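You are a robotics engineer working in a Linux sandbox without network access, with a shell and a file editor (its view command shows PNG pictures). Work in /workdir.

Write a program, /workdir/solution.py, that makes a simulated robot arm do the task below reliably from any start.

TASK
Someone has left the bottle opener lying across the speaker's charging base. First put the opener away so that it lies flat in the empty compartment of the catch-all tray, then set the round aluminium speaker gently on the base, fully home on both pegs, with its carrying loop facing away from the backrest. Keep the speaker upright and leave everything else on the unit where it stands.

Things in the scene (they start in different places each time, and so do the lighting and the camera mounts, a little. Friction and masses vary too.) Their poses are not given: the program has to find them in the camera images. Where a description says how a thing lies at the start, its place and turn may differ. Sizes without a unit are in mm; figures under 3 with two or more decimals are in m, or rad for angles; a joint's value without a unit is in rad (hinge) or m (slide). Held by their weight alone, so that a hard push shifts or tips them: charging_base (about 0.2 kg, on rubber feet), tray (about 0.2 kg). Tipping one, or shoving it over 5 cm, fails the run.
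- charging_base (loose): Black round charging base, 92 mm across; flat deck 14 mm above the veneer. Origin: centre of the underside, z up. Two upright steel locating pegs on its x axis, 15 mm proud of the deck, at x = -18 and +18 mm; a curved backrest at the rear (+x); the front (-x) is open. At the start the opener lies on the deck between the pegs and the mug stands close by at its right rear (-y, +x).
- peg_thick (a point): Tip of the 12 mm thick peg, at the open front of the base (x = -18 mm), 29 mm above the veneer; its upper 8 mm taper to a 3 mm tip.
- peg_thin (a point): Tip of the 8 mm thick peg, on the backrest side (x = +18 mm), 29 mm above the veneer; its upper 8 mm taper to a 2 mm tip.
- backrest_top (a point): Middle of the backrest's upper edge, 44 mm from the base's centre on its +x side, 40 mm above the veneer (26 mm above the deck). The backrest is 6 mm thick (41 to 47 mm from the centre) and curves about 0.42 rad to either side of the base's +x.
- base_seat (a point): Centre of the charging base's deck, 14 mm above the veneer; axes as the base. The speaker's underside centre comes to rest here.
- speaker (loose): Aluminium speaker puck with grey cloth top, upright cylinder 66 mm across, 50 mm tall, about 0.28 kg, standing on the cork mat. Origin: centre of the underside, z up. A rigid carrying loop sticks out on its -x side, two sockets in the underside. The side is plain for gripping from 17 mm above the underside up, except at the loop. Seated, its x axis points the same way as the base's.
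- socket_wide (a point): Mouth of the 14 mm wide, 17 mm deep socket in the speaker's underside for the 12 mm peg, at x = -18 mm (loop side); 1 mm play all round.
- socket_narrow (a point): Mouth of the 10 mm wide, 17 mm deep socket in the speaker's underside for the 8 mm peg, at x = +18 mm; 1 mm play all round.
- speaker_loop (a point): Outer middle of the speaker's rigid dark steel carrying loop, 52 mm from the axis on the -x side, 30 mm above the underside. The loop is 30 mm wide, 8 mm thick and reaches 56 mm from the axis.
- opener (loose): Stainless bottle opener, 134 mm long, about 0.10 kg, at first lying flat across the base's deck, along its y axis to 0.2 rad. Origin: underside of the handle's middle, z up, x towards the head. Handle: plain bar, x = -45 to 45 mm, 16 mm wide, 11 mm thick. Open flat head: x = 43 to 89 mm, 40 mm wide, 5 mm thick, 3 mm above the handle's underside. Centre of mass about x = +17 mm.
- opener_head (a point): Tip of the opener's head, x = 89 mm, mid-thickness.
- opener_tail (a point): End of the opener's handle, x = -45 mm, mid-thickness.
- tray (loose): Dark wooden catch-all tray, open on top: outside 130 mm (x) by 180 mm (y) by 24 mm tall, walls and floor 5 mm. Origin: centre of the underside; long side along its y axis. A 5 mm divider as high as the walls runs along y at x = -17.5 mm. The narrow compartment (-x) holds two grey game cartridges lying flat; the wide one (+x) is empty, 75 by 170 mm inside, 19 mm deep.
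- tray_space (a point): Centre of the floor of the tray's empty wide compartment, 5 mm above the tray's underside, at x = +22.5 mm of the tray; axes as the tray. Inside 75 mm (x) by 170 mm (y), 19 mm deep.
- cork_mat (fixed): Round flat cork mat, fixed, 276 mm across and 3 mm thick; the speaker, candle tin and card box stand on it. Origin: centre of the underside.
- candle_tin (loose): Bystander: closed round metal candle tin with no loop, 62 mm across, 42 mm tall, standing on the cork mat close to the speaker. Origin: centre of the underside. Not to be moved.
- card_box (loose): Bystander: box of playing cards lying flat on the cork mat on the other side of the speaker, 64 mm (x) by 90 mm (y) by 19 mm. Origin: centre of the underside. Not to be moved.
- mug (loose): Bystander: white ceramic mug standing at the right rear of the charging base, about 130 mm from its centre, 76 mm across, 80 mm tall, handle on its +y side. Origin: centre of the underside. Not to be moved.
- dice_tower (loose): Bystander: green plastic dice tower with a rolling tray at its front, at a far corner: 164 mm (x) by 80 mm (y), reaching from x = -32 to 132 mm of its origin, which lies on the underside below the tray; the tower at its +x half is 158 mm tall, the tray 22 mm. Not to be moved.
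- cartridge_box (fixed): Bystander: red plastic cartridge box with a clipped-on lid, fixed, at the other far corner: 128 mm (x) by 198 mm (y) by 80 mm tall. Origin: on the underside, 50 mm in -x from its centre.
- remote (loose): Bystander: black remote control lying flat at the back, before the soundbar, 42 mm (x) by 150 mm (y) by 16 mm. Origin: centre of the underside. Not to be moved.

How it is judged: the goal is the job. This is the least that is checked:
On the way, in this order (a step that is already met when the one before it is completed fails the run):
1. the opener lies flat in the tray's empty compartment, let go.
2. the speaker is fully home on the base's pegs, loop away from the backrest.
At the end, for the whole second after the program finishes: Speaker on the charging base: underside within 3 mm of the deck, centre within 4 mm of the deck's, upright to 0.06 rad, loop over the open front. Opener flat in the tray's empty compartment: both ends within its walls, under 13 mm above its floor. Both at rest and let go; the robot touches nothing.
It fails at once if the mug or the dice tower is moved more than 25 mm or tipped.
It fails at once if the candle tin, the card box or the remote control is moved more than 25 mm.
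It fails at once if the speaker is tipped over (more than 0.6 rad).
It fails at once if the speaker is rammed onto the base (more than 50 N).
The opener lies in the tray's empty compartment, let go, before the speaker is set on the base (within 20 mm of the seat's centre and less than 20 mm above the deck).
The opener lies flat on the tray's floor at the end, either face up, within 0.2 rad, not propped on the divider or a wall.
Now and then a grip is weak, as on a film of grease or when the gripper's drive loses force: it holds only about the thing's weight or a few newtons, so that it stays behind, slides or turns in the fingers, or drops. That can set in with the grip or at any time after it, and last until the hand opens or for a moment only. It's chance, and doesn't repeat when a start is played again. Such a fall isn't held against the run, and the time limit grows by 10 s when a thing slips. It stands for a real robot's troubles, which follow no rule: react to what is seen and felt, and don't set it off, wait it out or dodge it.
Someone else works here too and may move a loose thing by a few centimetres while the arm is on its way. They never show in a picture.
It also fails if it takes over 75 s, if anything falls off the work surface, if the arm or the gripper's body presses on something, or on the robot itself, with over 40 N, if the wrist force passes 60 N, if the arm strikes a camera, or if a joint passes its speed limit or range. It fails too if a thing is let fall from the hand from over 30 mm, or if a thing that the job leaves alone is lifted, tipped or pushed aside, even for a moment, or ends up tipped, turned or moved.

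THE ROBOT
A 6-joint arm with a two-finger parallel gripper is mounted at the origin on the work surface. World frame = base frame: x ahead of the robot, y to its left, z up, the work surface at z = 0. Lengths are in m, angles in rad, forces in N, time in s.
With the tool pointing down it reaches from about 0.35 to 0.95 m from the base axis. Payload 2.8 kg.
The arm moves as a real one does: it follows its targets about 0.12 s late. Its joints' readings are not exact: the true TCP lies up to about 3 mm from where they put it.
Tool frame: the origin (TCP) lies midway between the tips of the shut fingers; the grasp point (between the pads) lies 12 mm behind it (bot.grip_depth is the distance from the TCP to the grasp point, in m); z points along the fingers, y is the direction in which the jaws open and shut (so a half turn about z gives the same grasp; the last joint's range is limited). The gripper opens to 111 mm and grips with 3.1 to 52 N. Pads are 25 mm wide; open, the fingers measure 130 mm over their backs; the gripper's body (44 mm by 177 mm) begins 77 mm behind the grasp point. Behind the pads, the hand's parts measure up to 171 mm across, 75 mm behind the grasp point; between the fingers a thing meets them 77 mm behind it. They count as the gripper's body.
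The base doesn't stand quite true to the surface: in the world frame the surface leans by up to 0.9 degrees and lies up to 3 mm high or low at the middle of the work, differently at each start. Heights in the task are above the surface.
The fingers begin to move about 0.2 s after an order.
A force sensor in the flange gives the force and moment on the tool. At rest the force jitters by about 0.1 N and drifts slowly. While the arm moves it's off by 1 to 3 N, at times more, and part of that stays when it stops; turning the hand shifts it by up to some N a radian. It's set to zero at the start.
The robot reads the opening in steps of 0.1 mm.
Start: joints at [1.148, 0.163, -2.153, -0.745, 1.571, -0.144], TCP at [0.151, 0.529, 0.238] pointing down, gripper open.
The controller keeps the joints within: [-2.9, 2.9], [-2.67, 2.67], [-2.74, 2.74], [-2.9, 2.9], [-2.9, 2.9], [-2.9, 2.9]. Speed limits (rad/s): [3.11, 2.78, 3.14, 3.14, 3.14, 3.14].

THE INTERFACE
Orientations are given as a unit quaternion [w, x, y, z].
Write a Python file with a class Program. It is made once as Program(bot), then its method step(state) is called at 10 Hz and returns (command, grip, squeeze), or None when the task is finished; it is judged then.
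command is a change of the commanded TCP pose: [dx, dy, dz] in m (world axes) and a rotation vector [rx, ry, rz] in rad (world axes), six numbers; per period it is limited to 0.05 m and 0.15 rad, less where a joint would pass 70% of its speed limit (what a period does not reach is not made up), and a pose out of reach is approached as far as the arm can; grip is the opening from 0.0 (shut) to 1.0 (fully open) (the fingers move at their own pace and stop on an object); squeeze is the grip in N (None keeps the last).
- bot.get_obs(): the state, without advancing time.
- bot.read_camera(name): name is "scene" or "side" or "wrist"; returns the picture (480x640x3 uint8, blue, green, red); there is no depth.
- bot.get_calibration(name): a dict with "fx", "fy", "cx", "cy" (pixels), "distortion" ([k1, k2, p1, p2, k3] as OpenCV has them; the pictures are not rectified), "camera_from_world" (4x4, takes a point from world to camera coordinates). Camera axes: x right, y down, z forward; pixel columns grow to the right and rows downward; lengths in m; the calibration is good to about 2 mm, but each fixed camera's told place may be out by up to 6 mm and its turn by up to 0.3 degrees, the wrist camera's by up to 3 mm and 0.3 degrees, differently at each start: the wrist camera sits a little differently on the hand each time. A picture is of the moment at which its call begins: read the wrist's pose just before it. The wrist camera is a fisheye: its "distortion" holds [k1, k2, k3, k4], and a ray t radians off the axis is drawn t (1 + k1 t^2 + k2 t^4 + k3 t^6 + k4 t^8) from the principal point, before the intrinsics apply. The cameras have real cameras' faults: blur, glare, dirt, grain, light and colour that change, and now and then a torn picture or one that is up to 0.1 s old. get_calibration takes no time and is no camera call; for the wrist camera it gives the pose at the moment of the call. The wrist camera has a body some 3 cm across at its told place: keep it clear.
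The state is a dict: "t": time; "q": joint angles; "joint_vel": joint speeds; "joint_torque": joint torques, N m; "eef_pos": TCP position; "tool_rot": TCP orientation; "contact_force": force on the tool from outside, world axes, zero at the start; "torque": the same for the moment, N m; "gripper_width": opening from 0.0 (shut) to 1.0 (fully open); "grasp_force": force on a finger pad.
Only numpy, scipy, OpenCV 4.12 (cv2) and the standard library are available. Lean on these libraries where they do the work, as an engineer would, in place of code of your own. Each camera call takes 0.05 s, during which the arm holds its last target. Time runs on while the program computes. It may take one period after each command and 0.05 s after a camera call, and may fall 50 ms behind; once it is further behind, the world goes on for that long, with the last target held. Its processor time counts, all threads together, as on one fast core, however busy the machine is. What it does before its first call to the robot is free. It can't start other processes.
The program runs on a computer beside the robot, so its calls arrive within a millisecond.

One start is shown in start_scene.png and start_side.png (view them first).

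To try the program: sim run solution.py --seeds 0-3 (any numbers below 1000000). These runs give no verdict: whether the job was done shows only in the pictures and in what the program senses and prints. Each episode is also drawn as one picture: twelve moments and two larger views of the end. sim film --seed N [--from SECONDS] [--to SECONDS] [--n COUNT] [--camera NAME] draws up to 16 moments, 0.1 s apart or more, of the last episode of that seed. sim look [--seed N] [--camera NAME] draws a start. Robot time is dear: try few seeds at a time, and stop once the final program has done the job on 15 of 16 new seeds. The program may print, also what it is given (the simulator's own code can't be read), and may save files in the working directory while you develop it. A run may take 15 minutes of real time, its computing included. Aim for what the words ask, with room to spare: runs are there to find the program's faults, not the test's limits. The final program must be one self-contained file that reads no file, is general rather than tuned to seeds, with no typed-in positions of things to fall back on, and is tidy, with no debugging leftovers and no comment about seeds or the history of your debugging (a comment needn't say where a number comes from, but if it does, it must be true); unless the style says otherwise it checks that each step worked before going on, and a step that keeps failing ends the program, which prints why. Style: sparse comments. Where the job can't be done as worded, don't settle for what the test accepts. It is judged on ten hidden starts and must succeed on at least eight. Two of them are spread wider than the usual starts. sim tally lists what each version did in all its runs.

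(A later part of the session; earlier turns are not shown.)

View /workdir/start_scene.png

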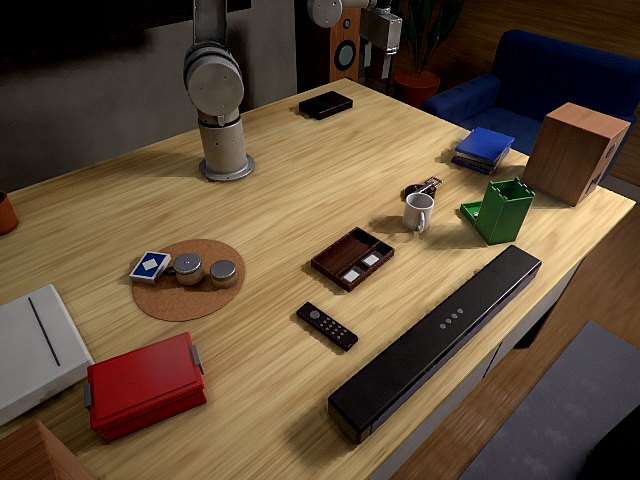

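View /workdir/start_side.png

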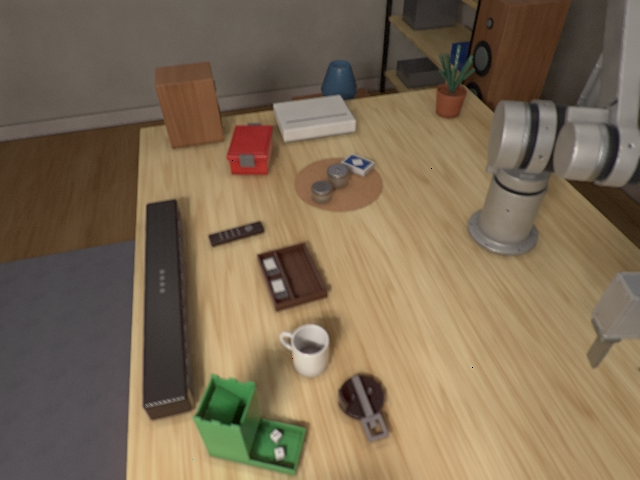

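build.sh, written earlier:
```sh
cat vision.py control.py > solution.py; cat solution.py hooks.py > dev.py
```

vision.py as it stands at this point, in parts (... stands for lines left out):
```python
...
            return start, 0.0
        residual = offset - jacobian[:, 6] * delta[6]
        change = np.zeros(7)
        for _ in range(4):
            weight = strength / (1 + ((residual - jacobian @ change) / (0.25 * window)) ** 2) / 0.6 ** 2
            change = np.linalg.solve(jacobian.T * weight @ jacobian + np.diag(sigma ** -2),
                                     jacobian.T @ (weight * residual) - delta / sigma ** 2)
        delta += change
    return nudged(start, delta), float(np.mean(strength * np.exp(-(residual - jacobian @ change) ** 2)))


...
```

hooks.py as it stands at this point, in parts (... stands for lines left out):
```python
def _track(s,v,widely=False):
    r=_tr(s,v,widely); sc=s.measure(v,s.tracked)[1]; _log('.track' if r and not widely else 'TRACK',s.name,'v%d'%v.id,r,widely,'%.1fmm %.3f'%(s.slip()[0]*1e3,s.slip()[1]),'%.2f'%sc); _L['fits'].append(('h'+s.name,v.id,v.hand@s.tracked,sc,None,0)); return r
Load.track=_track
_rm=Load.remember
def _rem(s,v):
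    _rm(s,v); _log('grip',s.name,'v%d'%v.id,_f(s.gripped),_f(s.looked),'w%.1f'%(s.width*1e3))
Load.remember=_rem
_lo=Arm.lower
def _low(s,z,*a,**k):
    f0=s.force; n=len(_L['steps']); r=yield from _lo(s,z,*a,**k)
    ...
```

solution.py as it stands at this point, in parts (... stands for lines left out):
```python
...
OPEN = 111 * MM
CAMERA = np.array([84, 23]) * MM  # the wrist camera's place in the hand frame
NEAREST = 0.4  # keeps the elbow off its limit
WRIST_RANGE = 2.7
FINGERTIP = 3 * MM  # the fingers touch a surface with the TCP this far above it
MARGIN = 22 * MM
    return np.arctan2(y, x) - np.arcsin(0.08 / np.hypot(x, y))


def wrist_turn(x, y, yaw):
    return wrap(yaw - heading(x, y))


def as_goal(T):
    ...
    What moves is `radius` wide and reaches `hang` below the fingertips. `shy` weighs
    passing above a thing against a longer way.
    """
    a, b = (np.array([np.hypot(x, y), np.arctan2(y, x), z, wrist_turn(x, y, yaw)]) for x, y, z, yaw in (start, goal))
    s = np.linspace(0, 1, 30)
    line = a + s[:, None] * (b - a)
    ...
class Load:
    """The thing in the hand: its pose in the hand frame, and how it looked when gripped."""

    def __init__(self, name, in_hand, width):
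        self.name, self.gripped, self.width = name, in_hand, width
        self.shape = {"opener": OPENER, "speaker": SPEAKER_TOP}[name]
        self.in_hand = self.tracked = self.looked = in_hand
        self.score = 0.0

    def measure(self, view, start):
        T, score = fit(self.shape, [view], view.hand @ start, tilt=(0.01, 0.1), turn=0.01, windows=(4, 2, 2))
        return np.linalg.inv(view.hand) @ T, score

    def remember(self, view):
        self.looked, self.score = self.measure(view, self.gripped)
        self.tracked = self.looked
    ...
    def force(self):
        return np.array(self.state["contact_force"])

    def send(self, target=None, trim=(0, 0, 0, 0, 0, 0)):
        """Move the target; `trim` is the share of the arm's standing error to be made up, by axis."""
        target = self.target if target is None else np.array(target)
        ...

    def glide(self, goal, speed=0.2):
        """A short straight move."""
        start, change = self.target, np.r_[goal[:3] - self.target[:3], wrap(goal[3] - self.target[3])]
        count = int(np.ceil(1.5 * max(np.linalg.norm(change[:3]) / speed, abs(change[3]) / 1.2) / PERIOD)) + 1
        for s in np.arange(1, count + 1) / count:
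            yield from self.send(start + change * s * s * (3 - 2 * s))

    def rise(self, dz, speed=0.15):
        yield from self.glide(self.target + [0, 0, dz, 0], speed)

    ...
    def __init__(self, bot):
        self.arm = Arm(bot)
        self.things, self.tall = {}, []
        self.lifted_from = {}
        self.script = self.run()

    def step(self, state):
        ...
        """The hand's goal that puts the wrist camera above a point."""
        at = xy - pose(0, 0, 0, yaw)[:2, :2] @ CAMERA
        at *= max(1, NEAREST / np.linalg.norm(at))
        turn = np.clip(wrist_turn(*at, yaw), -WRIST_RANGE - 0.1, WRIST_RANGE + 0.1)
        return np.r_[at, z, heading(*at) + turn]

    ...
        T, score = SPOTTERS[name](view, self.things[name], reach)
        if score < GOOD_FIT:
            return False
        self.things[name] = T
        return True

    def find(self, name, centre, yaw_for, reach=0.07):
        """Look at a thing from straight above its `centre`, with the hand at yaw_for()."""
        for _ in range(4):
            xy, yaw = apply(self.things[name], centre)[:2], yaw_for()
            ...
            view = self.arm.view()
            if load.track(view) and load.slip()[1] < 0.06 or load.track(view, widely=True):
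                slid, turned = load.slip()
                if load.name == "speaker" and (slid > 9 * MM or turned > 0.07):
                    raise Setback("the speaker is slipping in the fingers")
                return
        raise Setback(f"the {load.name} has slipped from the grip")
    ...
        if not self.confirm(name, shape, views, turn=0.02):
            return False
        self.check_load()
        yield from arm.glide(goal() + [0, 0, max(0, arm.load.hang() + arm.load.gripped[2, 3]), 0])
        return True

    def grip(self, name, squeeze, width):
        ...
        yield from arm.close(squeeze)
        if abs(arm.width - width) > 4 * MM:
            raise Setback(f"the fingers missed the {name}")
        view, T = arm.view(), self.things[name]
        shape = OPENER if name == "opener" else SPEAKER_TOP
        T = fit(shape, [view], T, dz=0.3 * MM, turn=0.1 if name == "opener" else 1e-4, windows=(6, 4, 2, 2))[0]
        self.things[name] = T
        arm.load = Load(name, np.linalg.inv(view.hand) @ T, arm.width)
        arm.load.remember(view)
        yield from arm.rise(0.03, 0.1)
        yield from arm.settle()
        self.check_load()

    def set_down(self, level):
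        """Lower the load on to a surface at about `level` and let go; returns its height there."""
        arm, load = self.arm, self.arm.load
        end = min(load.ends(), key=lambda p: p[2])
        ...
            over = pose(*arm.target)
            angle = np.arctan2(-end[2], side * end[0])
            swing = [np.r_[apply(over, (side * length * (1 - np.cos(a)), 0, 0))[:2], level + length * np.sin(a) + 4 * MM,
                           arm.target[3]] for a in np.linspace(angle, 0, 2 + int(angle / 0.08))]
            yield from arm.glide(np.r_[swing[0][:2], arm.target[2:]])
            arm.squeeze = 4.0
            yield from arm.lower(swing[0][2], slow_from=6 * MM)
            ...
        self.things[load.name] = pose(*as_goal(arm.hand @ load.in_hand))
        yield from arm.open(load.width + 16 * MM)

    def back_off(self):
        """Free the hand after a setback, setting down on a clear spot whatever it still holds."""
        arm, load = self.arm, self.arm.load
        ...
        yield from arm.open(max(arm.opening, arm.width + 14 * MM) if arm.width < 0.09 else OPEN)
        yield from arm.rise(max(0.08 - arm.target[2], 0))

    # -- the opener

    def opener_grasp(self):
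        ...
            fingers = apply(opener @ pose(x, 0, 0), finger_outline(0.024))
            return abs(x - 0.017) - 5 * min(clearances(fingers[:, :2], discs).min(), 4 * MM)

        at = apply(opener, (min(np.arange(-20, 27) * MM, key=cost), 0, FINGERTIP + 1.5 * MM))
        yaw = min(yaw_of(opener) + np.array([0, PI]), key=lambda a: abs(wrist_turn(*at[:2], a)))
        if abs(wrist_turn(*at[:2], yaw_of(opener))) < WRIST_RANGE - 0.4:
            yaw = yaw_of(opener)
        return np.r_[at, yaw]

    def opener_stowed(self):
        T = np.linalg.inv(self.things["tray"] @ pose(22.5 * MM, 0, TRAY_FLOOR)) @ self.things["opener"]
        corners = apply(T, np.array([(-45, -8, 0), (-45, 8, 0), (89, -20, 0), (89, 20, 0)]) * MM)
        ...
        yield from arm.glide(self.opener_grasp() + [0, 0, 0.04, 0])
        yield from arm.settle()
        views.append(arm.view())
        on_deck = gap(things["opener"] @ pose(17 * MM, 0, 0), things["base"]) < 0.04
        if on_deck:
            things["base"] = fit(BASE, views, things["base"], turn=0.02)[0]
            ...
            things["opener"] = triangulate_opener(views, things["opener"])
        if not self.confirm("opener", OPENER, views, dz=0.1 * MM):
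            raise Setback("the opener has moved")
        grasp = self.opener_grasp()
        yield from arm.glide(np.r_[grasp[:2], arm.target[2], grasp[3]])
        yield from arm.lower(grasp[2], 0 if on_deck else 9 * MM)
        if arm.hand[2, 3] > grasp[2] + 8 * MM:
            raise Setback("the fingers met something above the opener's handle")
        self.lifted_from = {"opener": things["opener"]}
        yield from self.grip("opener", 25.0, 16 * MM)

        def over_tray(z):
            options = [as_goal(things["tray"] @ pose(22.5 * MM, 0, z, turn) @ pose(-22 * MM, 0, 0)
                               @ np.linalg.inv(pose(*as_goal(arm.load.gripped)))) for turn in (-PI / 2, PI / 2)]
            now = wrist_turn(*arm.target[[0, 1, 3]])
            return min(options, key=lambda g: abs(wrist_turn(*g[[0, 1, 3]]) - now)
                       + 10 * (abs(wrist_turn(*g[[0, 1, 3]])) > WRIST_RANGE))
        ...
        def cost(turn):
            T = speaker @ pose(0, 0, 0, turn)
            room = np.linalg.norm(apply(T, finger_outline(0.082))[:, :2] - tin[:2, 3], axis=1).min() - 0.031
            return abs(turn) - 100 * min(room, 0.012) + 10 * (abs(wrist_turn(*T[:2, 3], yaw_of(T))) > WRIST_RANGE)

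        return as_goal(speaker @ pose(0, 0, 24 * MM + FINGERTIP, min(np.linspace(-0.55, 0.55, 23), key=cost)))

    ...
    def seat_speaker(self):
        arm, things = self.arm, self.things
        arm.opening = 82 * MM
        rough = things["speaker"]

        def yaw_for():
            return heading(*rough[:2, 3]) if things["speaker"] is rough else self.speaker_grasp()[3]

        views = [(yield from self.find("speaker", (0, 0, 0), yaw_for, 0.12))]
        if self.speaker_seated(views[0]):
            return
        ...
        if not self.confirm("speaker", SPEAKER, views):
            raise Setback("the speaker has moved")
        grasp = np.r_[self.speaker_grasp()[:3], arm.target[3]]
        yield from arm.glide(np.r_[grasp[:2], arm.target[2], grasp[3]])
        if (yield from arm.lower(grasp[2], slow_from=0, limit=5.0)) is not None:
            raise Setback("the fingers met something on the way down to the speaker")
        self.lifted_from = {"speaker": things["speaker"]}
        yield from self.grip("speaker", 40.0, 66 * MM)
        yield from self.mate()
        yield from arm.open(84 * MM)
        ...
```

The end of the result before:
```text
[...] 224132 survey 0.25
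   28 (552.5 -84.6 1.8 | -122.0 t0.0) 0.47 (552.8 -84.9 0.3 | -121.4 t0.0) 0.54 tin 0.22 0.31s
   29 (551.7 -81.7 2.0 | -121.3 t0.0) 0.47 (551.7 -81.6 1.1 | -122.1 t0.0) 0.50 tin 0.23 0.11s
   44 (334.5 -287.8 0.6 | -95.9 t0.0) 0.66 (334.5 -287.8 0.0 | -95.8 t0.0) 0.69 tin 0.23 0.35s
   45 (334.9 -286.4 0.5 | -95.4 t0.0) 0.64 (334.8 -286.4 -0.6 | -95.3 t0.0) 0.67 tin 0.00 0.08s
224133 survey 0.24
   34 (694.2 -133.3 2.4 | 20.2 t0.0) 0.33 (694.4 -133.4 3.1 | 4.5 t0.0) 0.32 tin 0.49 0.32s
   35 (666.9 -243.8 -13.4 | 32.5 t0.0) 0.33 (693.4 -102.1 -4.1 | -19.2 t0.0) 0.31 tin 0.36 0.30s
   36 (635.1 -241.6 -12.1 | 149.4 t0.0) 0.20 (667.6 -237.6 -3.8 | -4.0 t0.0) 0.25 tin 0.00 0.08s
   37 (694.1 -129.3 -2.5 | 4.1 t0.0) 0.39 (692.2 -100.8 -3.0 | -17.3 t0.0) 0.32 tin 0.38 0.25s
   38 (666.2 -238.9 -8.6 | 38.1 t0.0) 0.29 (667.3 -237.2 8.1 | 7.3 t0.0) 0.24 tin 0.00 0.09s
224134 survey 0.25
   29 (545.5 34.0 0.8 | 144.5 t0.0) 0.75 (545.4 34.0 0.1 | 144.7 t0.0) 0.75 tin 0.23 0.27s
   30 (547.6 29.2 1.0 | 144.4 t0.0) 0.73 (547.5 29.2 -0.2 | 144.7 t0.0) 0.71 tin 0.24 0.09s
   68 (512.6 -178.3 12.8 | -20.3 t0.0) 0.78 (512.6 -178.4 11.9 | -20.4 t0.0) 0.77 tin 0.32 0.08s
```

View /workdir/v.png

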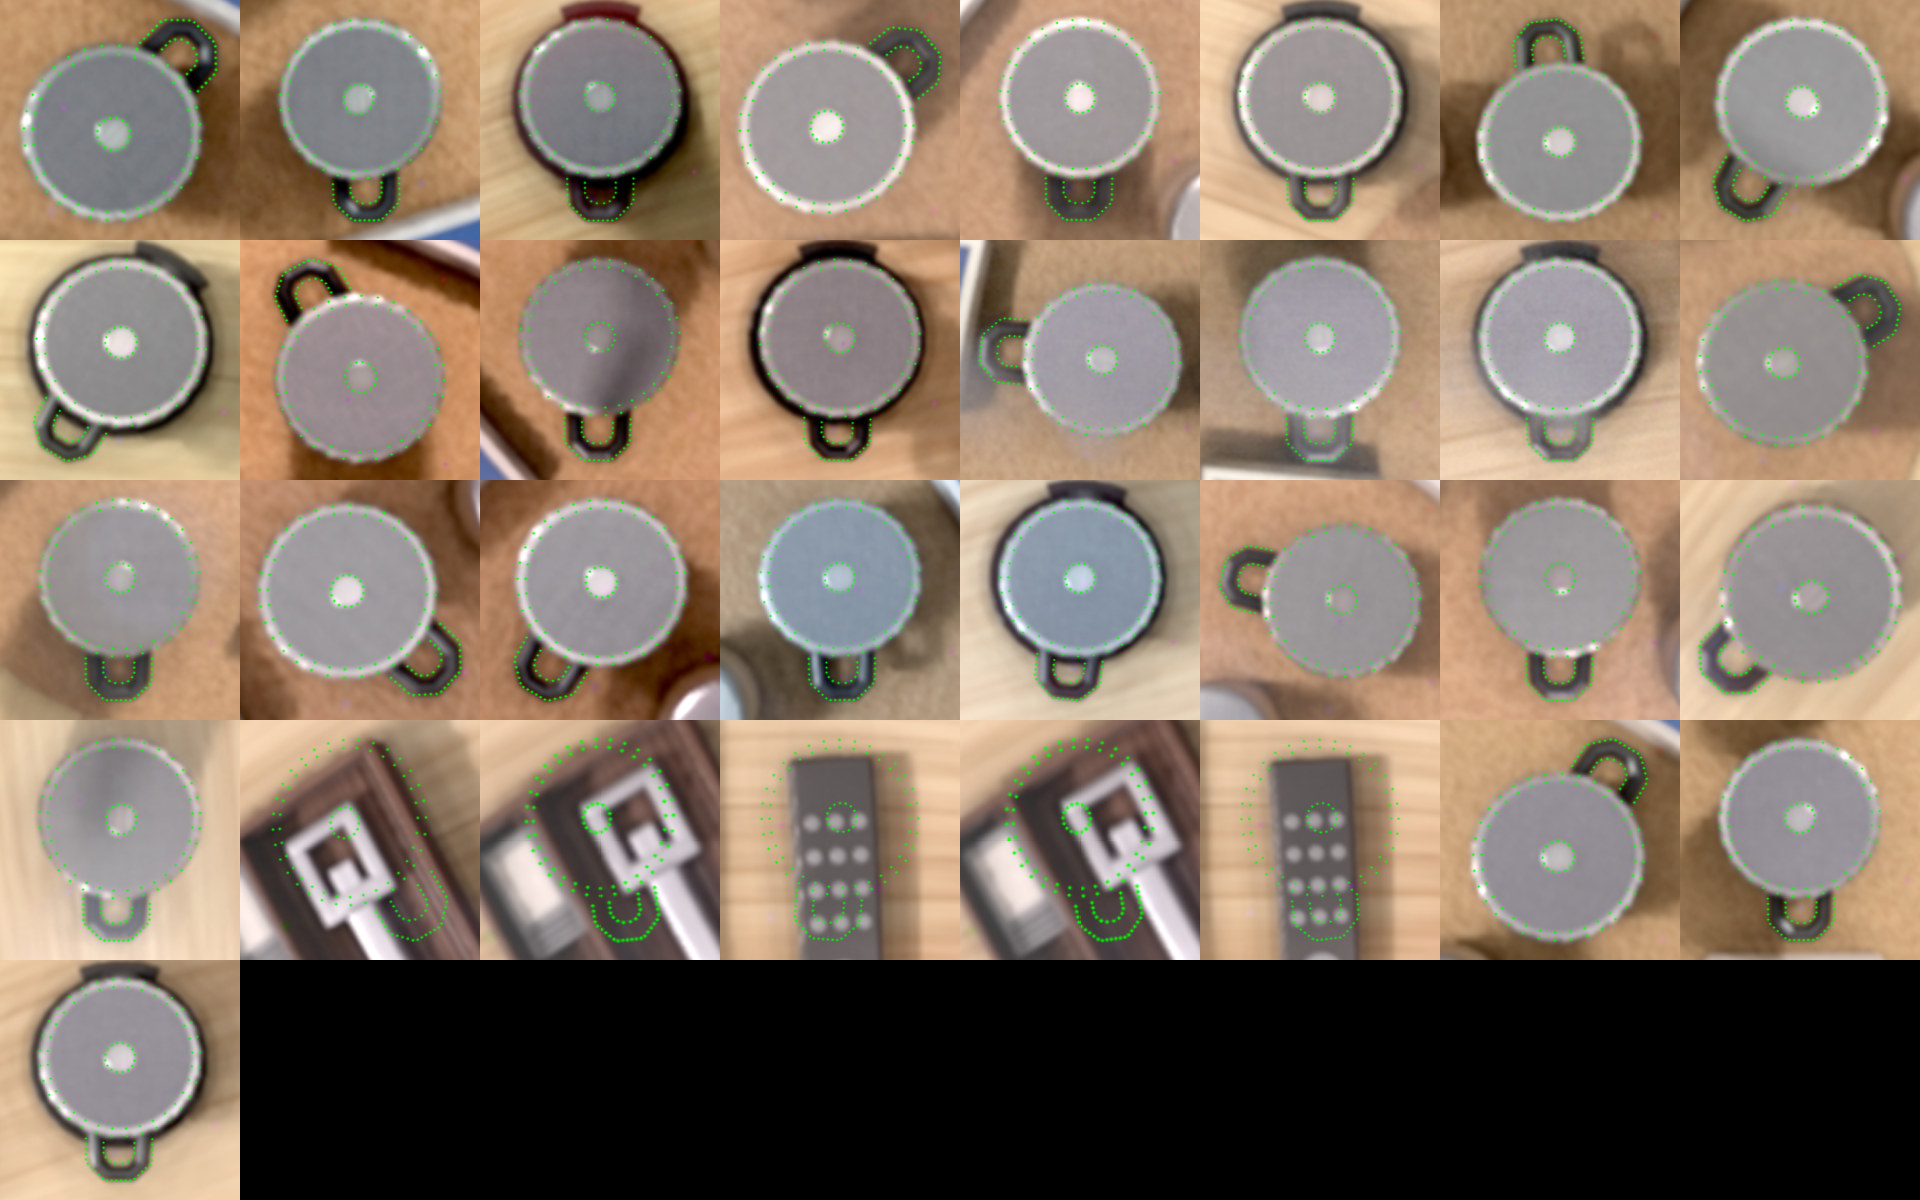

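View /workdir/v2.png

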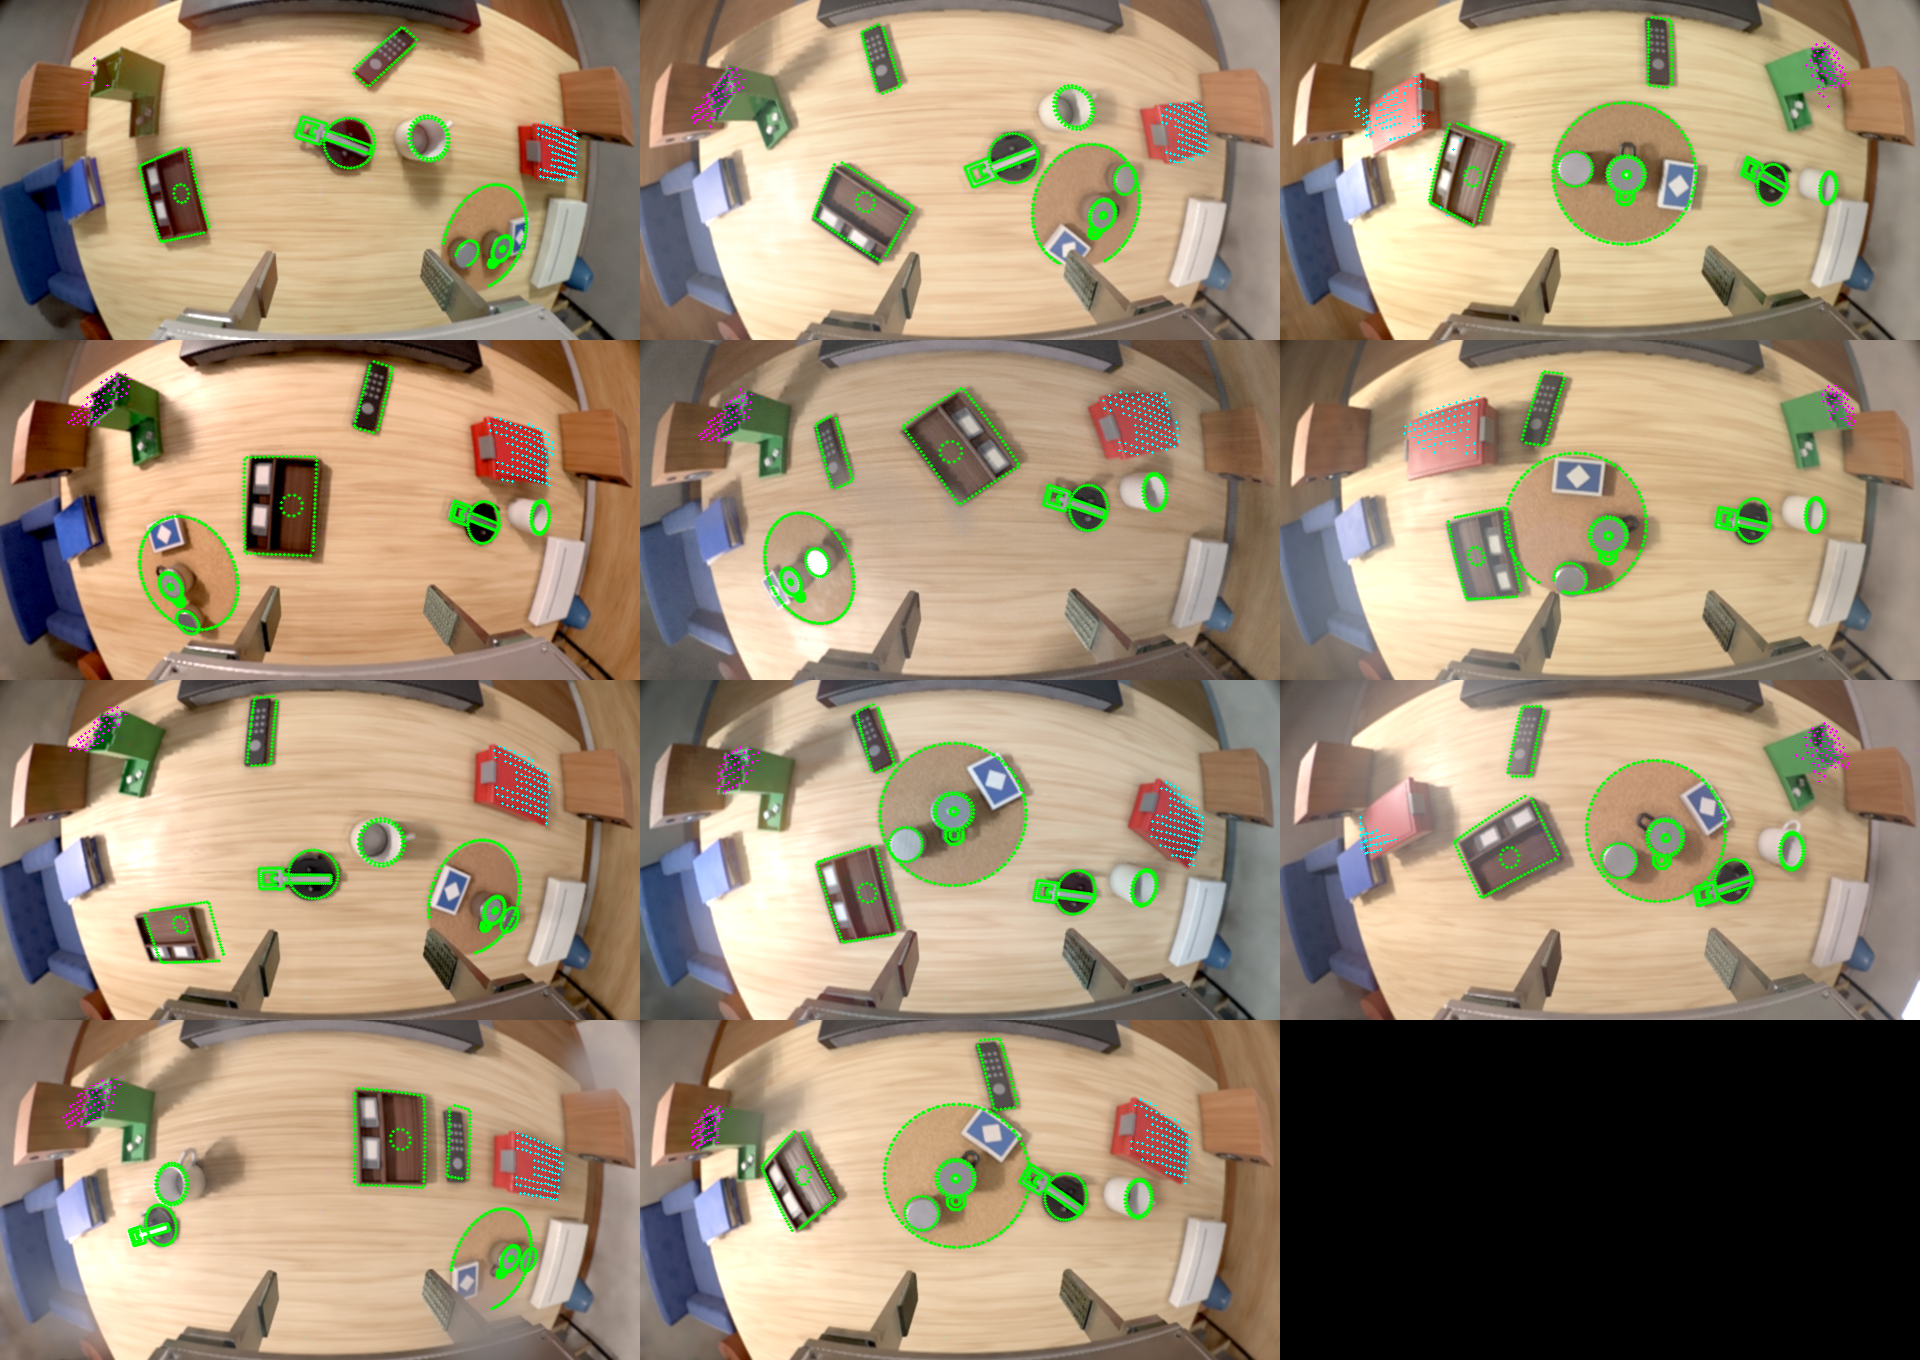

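```bash
cd /workdir; python3 - <<'E'
def sub(s,a,b):
    assert s.count(a)==1,(s.count(a),a); return s.replace(a,b)
s=open('/workdir/vision.py').read()
s=sub(s,"    return nudged(start, delta), float(np.mean(strength * np.exp(-(residual - jacobian @ change) ** 2)))",
"    matched = np.sum(strength * np.exp(-(residual - jacobian @ change) ** 2))\n    return nudged(start, delta), matched / max(len(offset), 0.4 * len(shape.xy) * len(views))")
open('/workdir/vision.py','w').write(s)
s=open('/workdir/control.py').read()
s=sub(s,"WRIST_RANGE = 2.7","WRIST_LIMIT = 2.8")
s=sub(s,"-WRIST_RANGE - 0.1, WRIST_RANGE + 0.1","-WRIST_LIMIT, WRIST_LIMIT")
s=sub(s,'''def wrist_turn(x, y, yaw):
    return wrap(yaw - heading(x, y))
''','''def wrist_turn(goal):
    return wrap(goal[3] - heading(*goal[:2]))


def wrist_strain(goal):
    return 10 * max(abs(wrist_turn(goal)) - (WRIST_LIMIT - 0.25), 0)
''')
s=sub(s,"np.array([np.hypot(x, y), np.arctan2(y, x), z, wrist_turn(x, y, yaw)]) for x, y, z, yaw in (start, goal))","np.array([np.hypot(*g[:2]), np.arctan2(g[1], g[0]), g[2], wrist_turn(g)]) for g in (start, goal))")
s=sub(s,"wrist_turn(*at, yaw)","wrap(yaw - heading(*at))")
s=sub(s,'''        start, change = self.target, np.r_[goal[:3] - self.target[:3], wrap(goal[3] - self.target[3])]
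''','''        start = self.target
        turn = wrist_turn(goal) + heading(*goal[:2]) - wrist_turn(start) - heading(*start[:2])
        change = np.r_[goal[:3] - start[:3], turn]
''')
s=sub(s,"    def send(self",'''    def turn_to(self, goal):
        return abs(wrist_turn(goal) - wrist_turn(self.target))

    def send(self''')
a=s.index("        at = apply(opener, (min("); b=s.index("    def opener_stowed")
s=s[:a]+'''        at = apply(opener, (min(np.arange(-20, 27) * MM, key=cost), 0, FINGERTIP + 1.5 * MM))
        head_in_view, tail_in_view = np.r_[at, yaw_of(opener)], np.r_[at, yaw_of(opener) + PI]
        return min(head_in_view, tail_in_view,
                   key=lambda g: wrist_strain(g) + 0.3 * self.arm.turn_to(g) + 0.8 * (g is tail_in_view))

'''+s[b:]
a=s.index("            now = wrist_turn(*arm.target"); b=s.index("        for _ in range(4):\n            if (yield from self.hover_over")
s=s[:a]+"            return min(options, key=lambda g: arm.turn_to(g) + 3 * wrist_strain(g))\n\n"+s[b:]
s=sub(s,'''            return abs(turn) - 100 * min(room, 0.012) + 10 * (abs(wrist_turn(*T[:2, 3], yaw_of(T))) > WRIST_RANGE)
''','''            strain = wrist_strain(as_goal(T)) + wrist_strain(as_goal(self.things["base"] @ pose(0, 0, 0, turn)))
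            return abs(turn) - 100 * min(room, 0.012) + strain + 0.15 * self.arm.turn_to(as_goal(T))
''')
s=sub(s,'''        rough = things["speaker"]

        def yaw_for():
            return heading(*rough[:2, 3]) if things["speaker"] is rough else self.speaker_grasp()[3]
''','''
        def yaw_for():
            return self.speaker_grasp()[3] if "speaker" in self.sighted else heading(*things["speaker"][:2, 3])
''')
s=sub(s,"        self.things[name] = T\n        return True\n\n    def find","        self.things[name] = T\n        self.sighted.add(name)\n        return True\n\n    def find")
s=sub(s,"        self.lifted_from = {}\n","        self.sighted = set()\n")
s=sub(s,'        self.lifted_from = {"opener": things["opener"]}\n','');s=sub(s,'        self.lifted_from = {"speaker": things["speaker"]}\n','')
s=sub(s,'''    def __init__(self, name, in_hand, width):
        self.name, self.gripped, self.width = name, in_hand, width
        self.shape = {"opener": OPENER, "speaker": SPEAKER_TOP}[name]
        self.in_hand = self.tracked = self.looked = in_hand
''','''    def __init__(self, name, guess, view, width):
        self.name, self.width = name, width
        self.shape, turn = {"opener": (OPENER, 0.1), "speaker": (SPEAKER_TOP, 1e-4)}[name]
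        self.home = fit(self.shape, [view], guess, dz=0.3 * MM, turn=turn, windows=(6, 4, 2, 2))[0]
        self.in_hand = self.gripped = np.linalg.inv(view.hand) @ self.home
        self.tracked = self.looked = self.measure(view, self.gripped)[0]
''')
a=s.index("    def remember("); b=s.index("    def slip(")
s=s[:a]+s[b:]
a=s.index("        view, T = arm.view(), self.things[name]"); b=s.index("        yield from arm.rise(0.03, 0.1)")
s=s[:a]+"        arm.load = Load(name, self.things[name], arm.view(), arm.width)\n"+s[b:]
s=sub(s,"if load.name == \"speaker\" and (slid > 9 * MM or turned > 0.07):\n                    raise Setback(\"the speaker is slipping in the fingers\")",
 "if load.name == \"speaker\" and (slid > 9 * MM or turned > 0.06 or tilt_of(load.looked) > 0.14):\n                    raise Setback(\"the speaker no longer sits true in the fingers\")")
s=sub(s,"        yield from arm.glide(goal() + [0, 0, max(0, arm.load.hang() + arm.load.gripped[2, 3]), 0])\n","        yield from arm.shift_to(goal())\n")
s=sub(s,"    def rise(self",'''    def shift_to(self, goal):
        yield from self.glide(np.r_[goal[:2], self.target[2], goal[3]])

    def rise(self''')
s=s.replace("arm.glide(np.r_[grasp[:2], arm.target[2], grasp[3]])","arm.shift_to(grasp)").replace("arm.glide(np.r_[swing[0][:2], arm.target[2:]])","arm.shift_to(swing[0])")
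s=sub(s,'''    def set_down(self, level):
        """Lower the load on to a surface at about `level` and let go; returns its height there."""''','''    def set_down(self, level, doubt=18 * MM):
        """Lower the load on to a surface at `level`, or up to `doubt` higher, and let go."""''')
s=sub(s,"np.linspace(angle, 0, 2 + int(angle / 0.08))","np.linspace(angle, min(angle, 0.25), 2 + int(angle / 0.08))")
s=sub(s,"arm.lower(rest, 12 * MM, 18 * MM)","arm.lower(rest, 12 * MM, doubt)")
a=s.index("    def back_off("); b=s.index("    # -- the opener")
s=s[:a]+'''    def clear_spot(self, load):
        """The nearest place on the bare surface where a thing can be set down and gripped again."""
        here = self.arm.target[:2]
        spots = plane(here, (20, 20), 0, 0.015).reshape(-1, 3)[:, :2]
        free = clearances(spots, self.discs(load.name)).min(1) > 0.075
        free &= (np.linalg.norm(spots, axis=1) > NEAREST) & (spots[:, 0] < 0.7) & (np.abs(spots[:, 1]) < 0.45)
        return spots[np.argmin(np.linalg.norm(spots - here, axis=1) + ~free)]

    def back_off(self):
        """Free the hand after a setback, setting down whatever it still holds."""
        arm, load = self.arm, self.arm.load
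        if load and self.holding():
            level, base = load.home[2, 3], self.things["base"]
            if gap(arm.hand @ load.gripped, load.home) > 8 * MM or gap(load.home, base) < 0.08:
                xy, level = self.clear_spot(load), base[2, 3]
                goal = np.r_[xy, level + load.hang() + 0.03, heading(*xy) + wrist_turn(arm.target)]
                yield from self.carry(goal, watch=False)
            if self.holding():
                yield from self.set_down(level, 0.028)
        if load:
            self.things[load.name][2, 3] = self.things["base"][2, 3] + 5 * MM
        if arm.opening == 0:
            yield from arm.open(arm.width + 14 * MM)
        yield from arm.rise(max(0.08 - arm.target[2], 0))

'''+s[b:]
a=s.index('        on_deck = gap('); b=s.index("        grasp = self.opener_grasp()\n")
s=s[:a]+'''        seen = things["opener"]
        on_deck = gap(seen @ pose(17 * MM, 0, 0), things["base"]) < 0.04
        if on_deck:
            things["base"] = fit(BASE, views, things["base"], turn=0.02)[0]
            things["opener"] = pose(*seen[:2, 3], things["base"][2, 3] + DECK, yaw_of(seen))
            on_deck = self.confirm("opener", OPENER, views, dz=0.1 * MM)
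        if not on_deck:
            things["opener"] = triangulate_opener(views, seen)
            if not self.confirm("opener", OPENER, views, dz=0.1 * MM):
                things["opener"] = seen
                raise Setback("the opener has moved")
'''+s[b:]
open('/workdir/control.py','w').write(s)
s=open('/workdir/hooks.py').read()
a=s.index("_rm=Load.remember"); b=s.index("_lo=Arm.lower")
s=s[:a]+'''_rm=Load.__init__
def _rem(s,n,g,v,w):
    _rm(s,n,g,v,w); _log('grip',s.name,'v%d'%v.id,_f(s.gripped),_f(s.looked),'w%.1f'%(s.width*1e3))
Load.__init__=_rem
'''+s[b:]
open('/workdir/hooks.py','w').write(s)
E
sh build.sh
cat > inj_drop.py <<'E'

# injected: fingers give way once per thing, part-way through the carry
_s2=Program.step; _I={}
_pl=plan
def plan(start,goal,discs,radius,lowest,hang,shy):
    return _pl(start,goal,discs,radius,0.024 if shy>10 else lowest,hang,shy)
def _inj(s,st):
    r=_s2(s,st); l=s.arm.load
    if r is not None and l is not None:
        if l.name not in _I and gap(s.arm.hand,l.home)>0.12 and (s.arm.hand@l.in_hand)[2,3]<0.028: _I[l.name]=3; _log('INJECT drop')
        if _I.get(l.name,0)>0: _I[l.name]-=1; r=(r[0],(l.width+.006)/OPEN,r[2])
    return r
Program.step=_inj
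E
cat > inj_turn.py <<'E'

# injected: feeble grip far from the opener's centre of mass
_og=Program.opener_grasp; _gr=Program.grip; _I={}
def _g(s):
    g=_og(s)
    if not _I: g[:2]=apply(s.things['opener'],(-.031,0,0))[:2]
    return g
def _grip(s,n,sq,w):
    first=not _I; _I[1]=1
    yield from _gr(s,n,3.1 if first else sq,w)
Program.opener_grasp=_g; Program.grip=_grip
E
cat dev.py inj_drop.py > dev_drop.py; cat dev.py inj_turn.py > dev_turn.py
sim run dev_drop.py --seeds 8,11; sim run dev_turn.py --seeds 9
```

```text
seed 8: stopped at 75.00 s: out of time (75.0 s, 2.02 s of it while the program computed)
  peaks (forces smoothed over 0.04 s; joint_speed as a share of its limit): {'wrist_N': 59.01, 'joint_speed': 0.38}; upsets: ['tray was moved 16 mm at 13.3 s']
  printed:
    log 224455_300992
    5.2 spot opener v3 (450.6 402.2 12.7 | 101.5 t0.0) 0.59
    5.2 spot base v3 (454.6 394.2 -0.8 | 16.8 t0.0) 0.65
    6.8 confirm opener v4 True (451.5 400.9 11.4 | 101.5 t0.0) 0.60 -> (450.8 401.9 14.1 | 101.4 t0.0)
    9.1 lower None z 19.1 (expected 18.6) peak [1.  1.4 1.2]
    9.9 grip opener v5 (-17.1 1.0 -5.0 | -0.2 t0.0) (-17.0 1.1 -4.7 | -0.1 t0.2) w15.7
    14.5 spot tray v29 (636.5 -85.9 -8.3 | -87.2 t0.0) 0.64
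    15.8 confirm tray v30 True (638.3 -87.7 -2.3 | -87.3 t0.0) 0.62 -> (636.4 -86.1 -7.9 | -87.3 t0.0)
    16.9 INJECT drop
    18.0 lower [-3.   0.5 11.2] z 17.6 (expected 2.1) peak [ 3.2  2.1 15.9]
    20.2 spot opener v32 (617.1 -109.9 0.8 | 0.5 t0.0) 0.82
    20.2 spot tray v32 (631.1 -86.4 -9.0 | -87.3 t0.0) 0.69
    21.9 spot speaker v33 (394.5 -401.3 1.9 | -35.4 t0.0) 0.78
    23.3 confirm speaker v34 True (394.4 -400.4 3.4 | -35.2 t0.0) 0.71 -> (394.7 -400.9 4.0 | -35.1 t0.0)
    24.5 lower None z 30.0 (expected 31.0) peak [0.9 1.1 0.9]
    25.2 grip speaker v35 (0.0 1.2 -26.3 | 8.9 t0.1) (-0.4 1.2 -27.0 | 8.9 t0.1) w65.5
    30.0 spot base v60 (454.1 395.9 -2.9 | 16.7 t0.0) 0.66
    31.2 confirm base v61 True (453.1 394.7 -3.7 | 15.9 t0.0) 0.58 -> (453.9 395.4 -0.8 | 17.2 t0.0)
    32.8 INJECT drop
    33.9 lower [-7.6 -0.9 18.6] z 48.8 (expected 39.4) peak [16.9  9.9 32.2]
    35.4 lower [-5.3 -6.2 19.3] z 48.9 (expected 39.4) peak [17.5 15.5 41.4]
    37.0 lower [-16.9  -8.2  33.8] z 47.4 (expected 39.4) peak [22.5 13.8 43.9]
    38.5 lower [-17.1 -14.9  40.7] z 48.0 (expected 39.4) peak [20.5 16.3 47.9]
    41.1 spot base v74 (449.4 391.4 -2.8 | 15.8 t0.0) 0.69
    42.2 confirm base v75 True (449.2 391.3 -3.9 | 14.5 t0.0) 0.58 -> (449.4 391.3 -2.5 | 15.8 t0.0)
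    43.5 lower [-1.1  0.5  5.9] z 59.4 (expected 39.3) peak [1.1 0.8 5.9]
    45.9 lower [-12.1 -10.9  26. ] z 49.6 (expected 39.3) peak [15.5 13.3 35. ]
    47.4 lower [-17.6  -7.1  32.7] z 47.5 (expected 39.3) peak [18.7  7.1 39.4]
    48.9 lower [-15.8 -11.7  37.2] z 48.4 (expected 39.3) peak [28.5 19.2 54.2]
    51.5 spot base v88 (443.0 384.7 -2.7 | 14.1 t0.0) 0.66
    52.6 confirm base v89 True (442.3 384.2 -3.8 | 13.3 t0.0) 0.57 -> (443.0 384.4 -1.4 | 14.5 t0.0)
    55.3 lower [-11.   -7.4  21.8] z 47.7 (expected 39.9) peak [20.5 11.9 36.4]
    56.7 lower [-16.1 -14.9  37.2] z 47.4 (expected 39.9) peak [17.  15.3 43.1]
    58.3 lower [-16.4 -14.5  39.4] z 48.5 (expected 39.9) peak [21.8 18.1 48.6]
    59.7 lower [-13.2 -11.8  32.1] z 47.6 (expected 39.9) peak [13.9 11.8 40.6]
    62.3 spot base v102 (437.9 375.7 -2.9 | 13.1 t0.0) 0.67
    63.4 confirm base v103 True (437.3 375.1 -4.8 | 12.0 t0.0) 0.63 -> (437.8 375.5 -2.3 | 13.2 t0.0)
    64.7 lower [-4.9 -3.  26.9] z 59.2 (expected 39.1) peak [ 4.8  3.  27.3]
    66.8 lower [-3.9 -3.7 14.2] z 47.4 (expected 39.1) peak [15.  10.3 32.6]
    68.4 lower [-20.  -16.4  45.2] z 48.2 (expected 39.1) peak [22.5 18.6 51.6]
    69.8 lower [-13.5 -12.3  36. ] z 47.6 (expected 39.1) peak [20.  17.5 46.9]
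    72.4 spot base v116 (427.6 367.8 -3.0 | 11.7 t0.0) 0.70
    73.5 confirm base v117 True (427.2 367.5 -4.8 | 10.4 t0.0) 0.60 -> (427.6 367.7 -2.5 | 11.9 t0.0)
seed 11: ran (34.21 s, 1.26 s of it while the program computed)
  peaks (forces smoothed over 0.04 s; joint_speed as a share of its limit): {'wrist_N': 9.63, 'joint_speed': 0.36}
  printed:
    log 224465_305483
    5.0 spot opener v3 (407.1 289.9 4.8 | 65.8 t0.0) 0.63
    5.0 spot base v3 (408.1 291.7 -7.8 | -46.9 t0.0) 0.29
    6.5 confirm opener v4 True (406.9 289.4 9.7 | 65.8 t0.0) 0.50 -> (406.7 289.6 11.5 | 65.7 t0.0)
    8.6 lower [-2.5  2.5  5.2] z 20.7 (expected 16.0) peak [3.3 2.5 7.8]
    9.3 s: the fingers missed the opener
    11.5 spot opener v5 (409.7 287.4 5.5 | 66.3 t0.0) 0.62
    11.5 spot base v5 (412.6 290.4 -1.3 | -42.1 t0.0) 0.29
    13.0 confirm opener v6 True (410.3 286.4 6.9 | 66.7 t0.0) 0.48 -> (409.4 287.0 9.8 | 66.2 t0.0)
    15.0 lower [-1.7  0.9  6.7] z 21.7 (expected 14.3) peak [ 2.8  2.4 10.8]
    15.7 s: the fingers missed the opener
    17.9 spot opener v7 (410.4 286.8 4.7 | 66.4 t0.0) 0.64
    17.9 spot base v7 (413.5 289.0 -2.5 | -10.5 t0.0) 0.27
    19.4 confirm opener v8 True (411.1 285.6 5.5 | 67.5 t0.0) 0.50 -> (410.0 286.4 9.5 | 66.6 t0.0)
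    21.2 lower [-1.2  0.7  3.1] z 21.2 (expected 14.0) peak [2.4 1.2 5. ]
    21.9 s: the fingers missed the opener
    24.2 spot opener v9 (411.3 287.3 3.3 | 67.6 t0.0) 0.61
    24.2 spot base v9 (413.2 291.2 -4.4 | -46.4 t0.0) 0.30
    25.7 confirm opener v10 True (411.2 285.7 6.1 | 67.6 t0.0) 0.49 -> (411.0 286.0 8.9 | 67.6 t0.0)
    27.3 lower [-2.8  2.4  4.8] z 24.5 (expected 13.4) peak [4.  3.9 6.5]
    27.3 s: the fingers met something above the opener's handle
    29.1 spot opener v11 (411.5 286.8 3.0 | 67.1 t0.0) 0.65
    29.1 spot base v11 (413.1 288.8 1.6 | -8.7 t0.0) 0.27
    30.6 confirm opener v12 True (411.5 285.3 5.9 | 67.2 t0.0) 0.49 -> (411.3 285.6 9.0 | 67.6 t0.0)
    32.2 lower [-1.2  1.   4.9] z 24.3 (expected 13.5) peak [3.2 2.1 8.9]
    32.2 s: the fingers met something above the opener's handle
    Giving up: five tries to put the opener away failed.
seed 8 drawn, picture: /workdir/pics/film_31_8.png
seed 11 drawn, picture: /workdir/pics/film_31_11.png
2 run
seed 9: ran (45.33 s, 1.33 s of it while the program computed)
  peaks (forces smoothed over 0.04 s; joint_speed as a share of its limit): {'wrist_N': 25.25, 'joint_speed': 0.49}; upsets: ['tray was moved 22 mm at 13.9 s']
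  printed:
    log 224622_348716
    5.0 spot opener v3 (465.7 -242.3 14.3 | 109.8 t0.0) 0.73
    5.0 spot base v3 (466.7 -249.6 -1.1 | 16.1 t0.0) 0.64
    6.2 confirm opener v4 True (465.4 -241.4 13.2 | 109.8 t0.0) 0.63 -> (465.5 -241.5 13.0 | 109.8 t0.0)
    8.6 lower None z 18.0 (expected 17.5) peak [1.3 1.2 1.1]
    9.3 grip opener v5 (31.2 -1.0 -4.9 | 0.0 t0.0) (31.1 -0.6 -3.7 | -0.1 t0.2) w16.1
    10.9 TRACK opener v10 False False 0.0mm 0.000 0.17
    11.0 TRACK opener v11 False False 0.0mm 0.000 0.20
    11.5 TRACK opener v12 False False 0.0mm 0.000 0.22
    11.5 TRACK opener v12 True True 6.8mm 1.146 0.62
    13.2 TRACK opener v22 False False 3.8mm 1.128 0.23
    13.8 TRACK opener v26 False False 0.0mm 0.000 0.19
    14.8 spot tray v32 (507.7 198.6 -1.8 | -156.6 t0.0) 0.62
    15.9 confirm tray v33 True (508.3 199.5 -4.3 | -156.6 t0.0) 0.59 -> (508.0 199.1 -3.1 | -156.5 t0.0)
    20.9 lower [-1.6 -0.5  6.5] z 9.5 (expected 6.4) peak [2.2 1.5 7.4]
    23.1 spot opener v35 (498.6 168.9 1.6 | 113.3 t0.0) 0.77
    23.1 spot tray v35 (509.6 202.1 -10.4 | -156.4 t0.0) 0.65
    26.0 spot speaker v36 (552.4 -84.1 0.3 | -121.4 t0.0) 0.56
    28.6 spot speaker v37 (551.9 -81.5 0.1 | -121.4 t0.0) 0.51
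    29.9 confirm speaker v38 True (552.1 -80.2 -0.8 | -121.5 t0.0) 0.76 -> (551.7 -81.4 1.2 | -121.7 t0.0)
    31.2 lower None z 27.3 (expected 28.2) peak [1.  0.9 0.7]
    31.8 grip speaker v39 (-0.4 -1.6 -27.2 | -0.3 t0.0) (-0.5 -1.8 -28.4 | -0.3 t0.7) w65.5
    37.1 spot base v67 (465.5 -250.9 -3.9 | 15.7 t0.0) 0.67
    38.3 confirm base v68 True (464.4 -252.0 -3.5 | 14.9 t0.0) 0.56 -> (465.3 -251.4 -0.6 | 15.9 t0.0)
    41.7 lower [-9.3  4.  17.8] z 41.8 (expected 40.7) peak [12.9  5.7 23.5]
    43.9 spot speaker v71 (469.1 -250.4 15.5 | 16.1 t0.0) 0.69
    43.9 spot base v71 (468.1 -251.1 -1.6 | 15.9 t0.0) 0.56
    Done: the opener is in the tray and the speaker is on its base.
seed 9 drawn, picture: /workdir/pics/film_32_9.png
1 run
```

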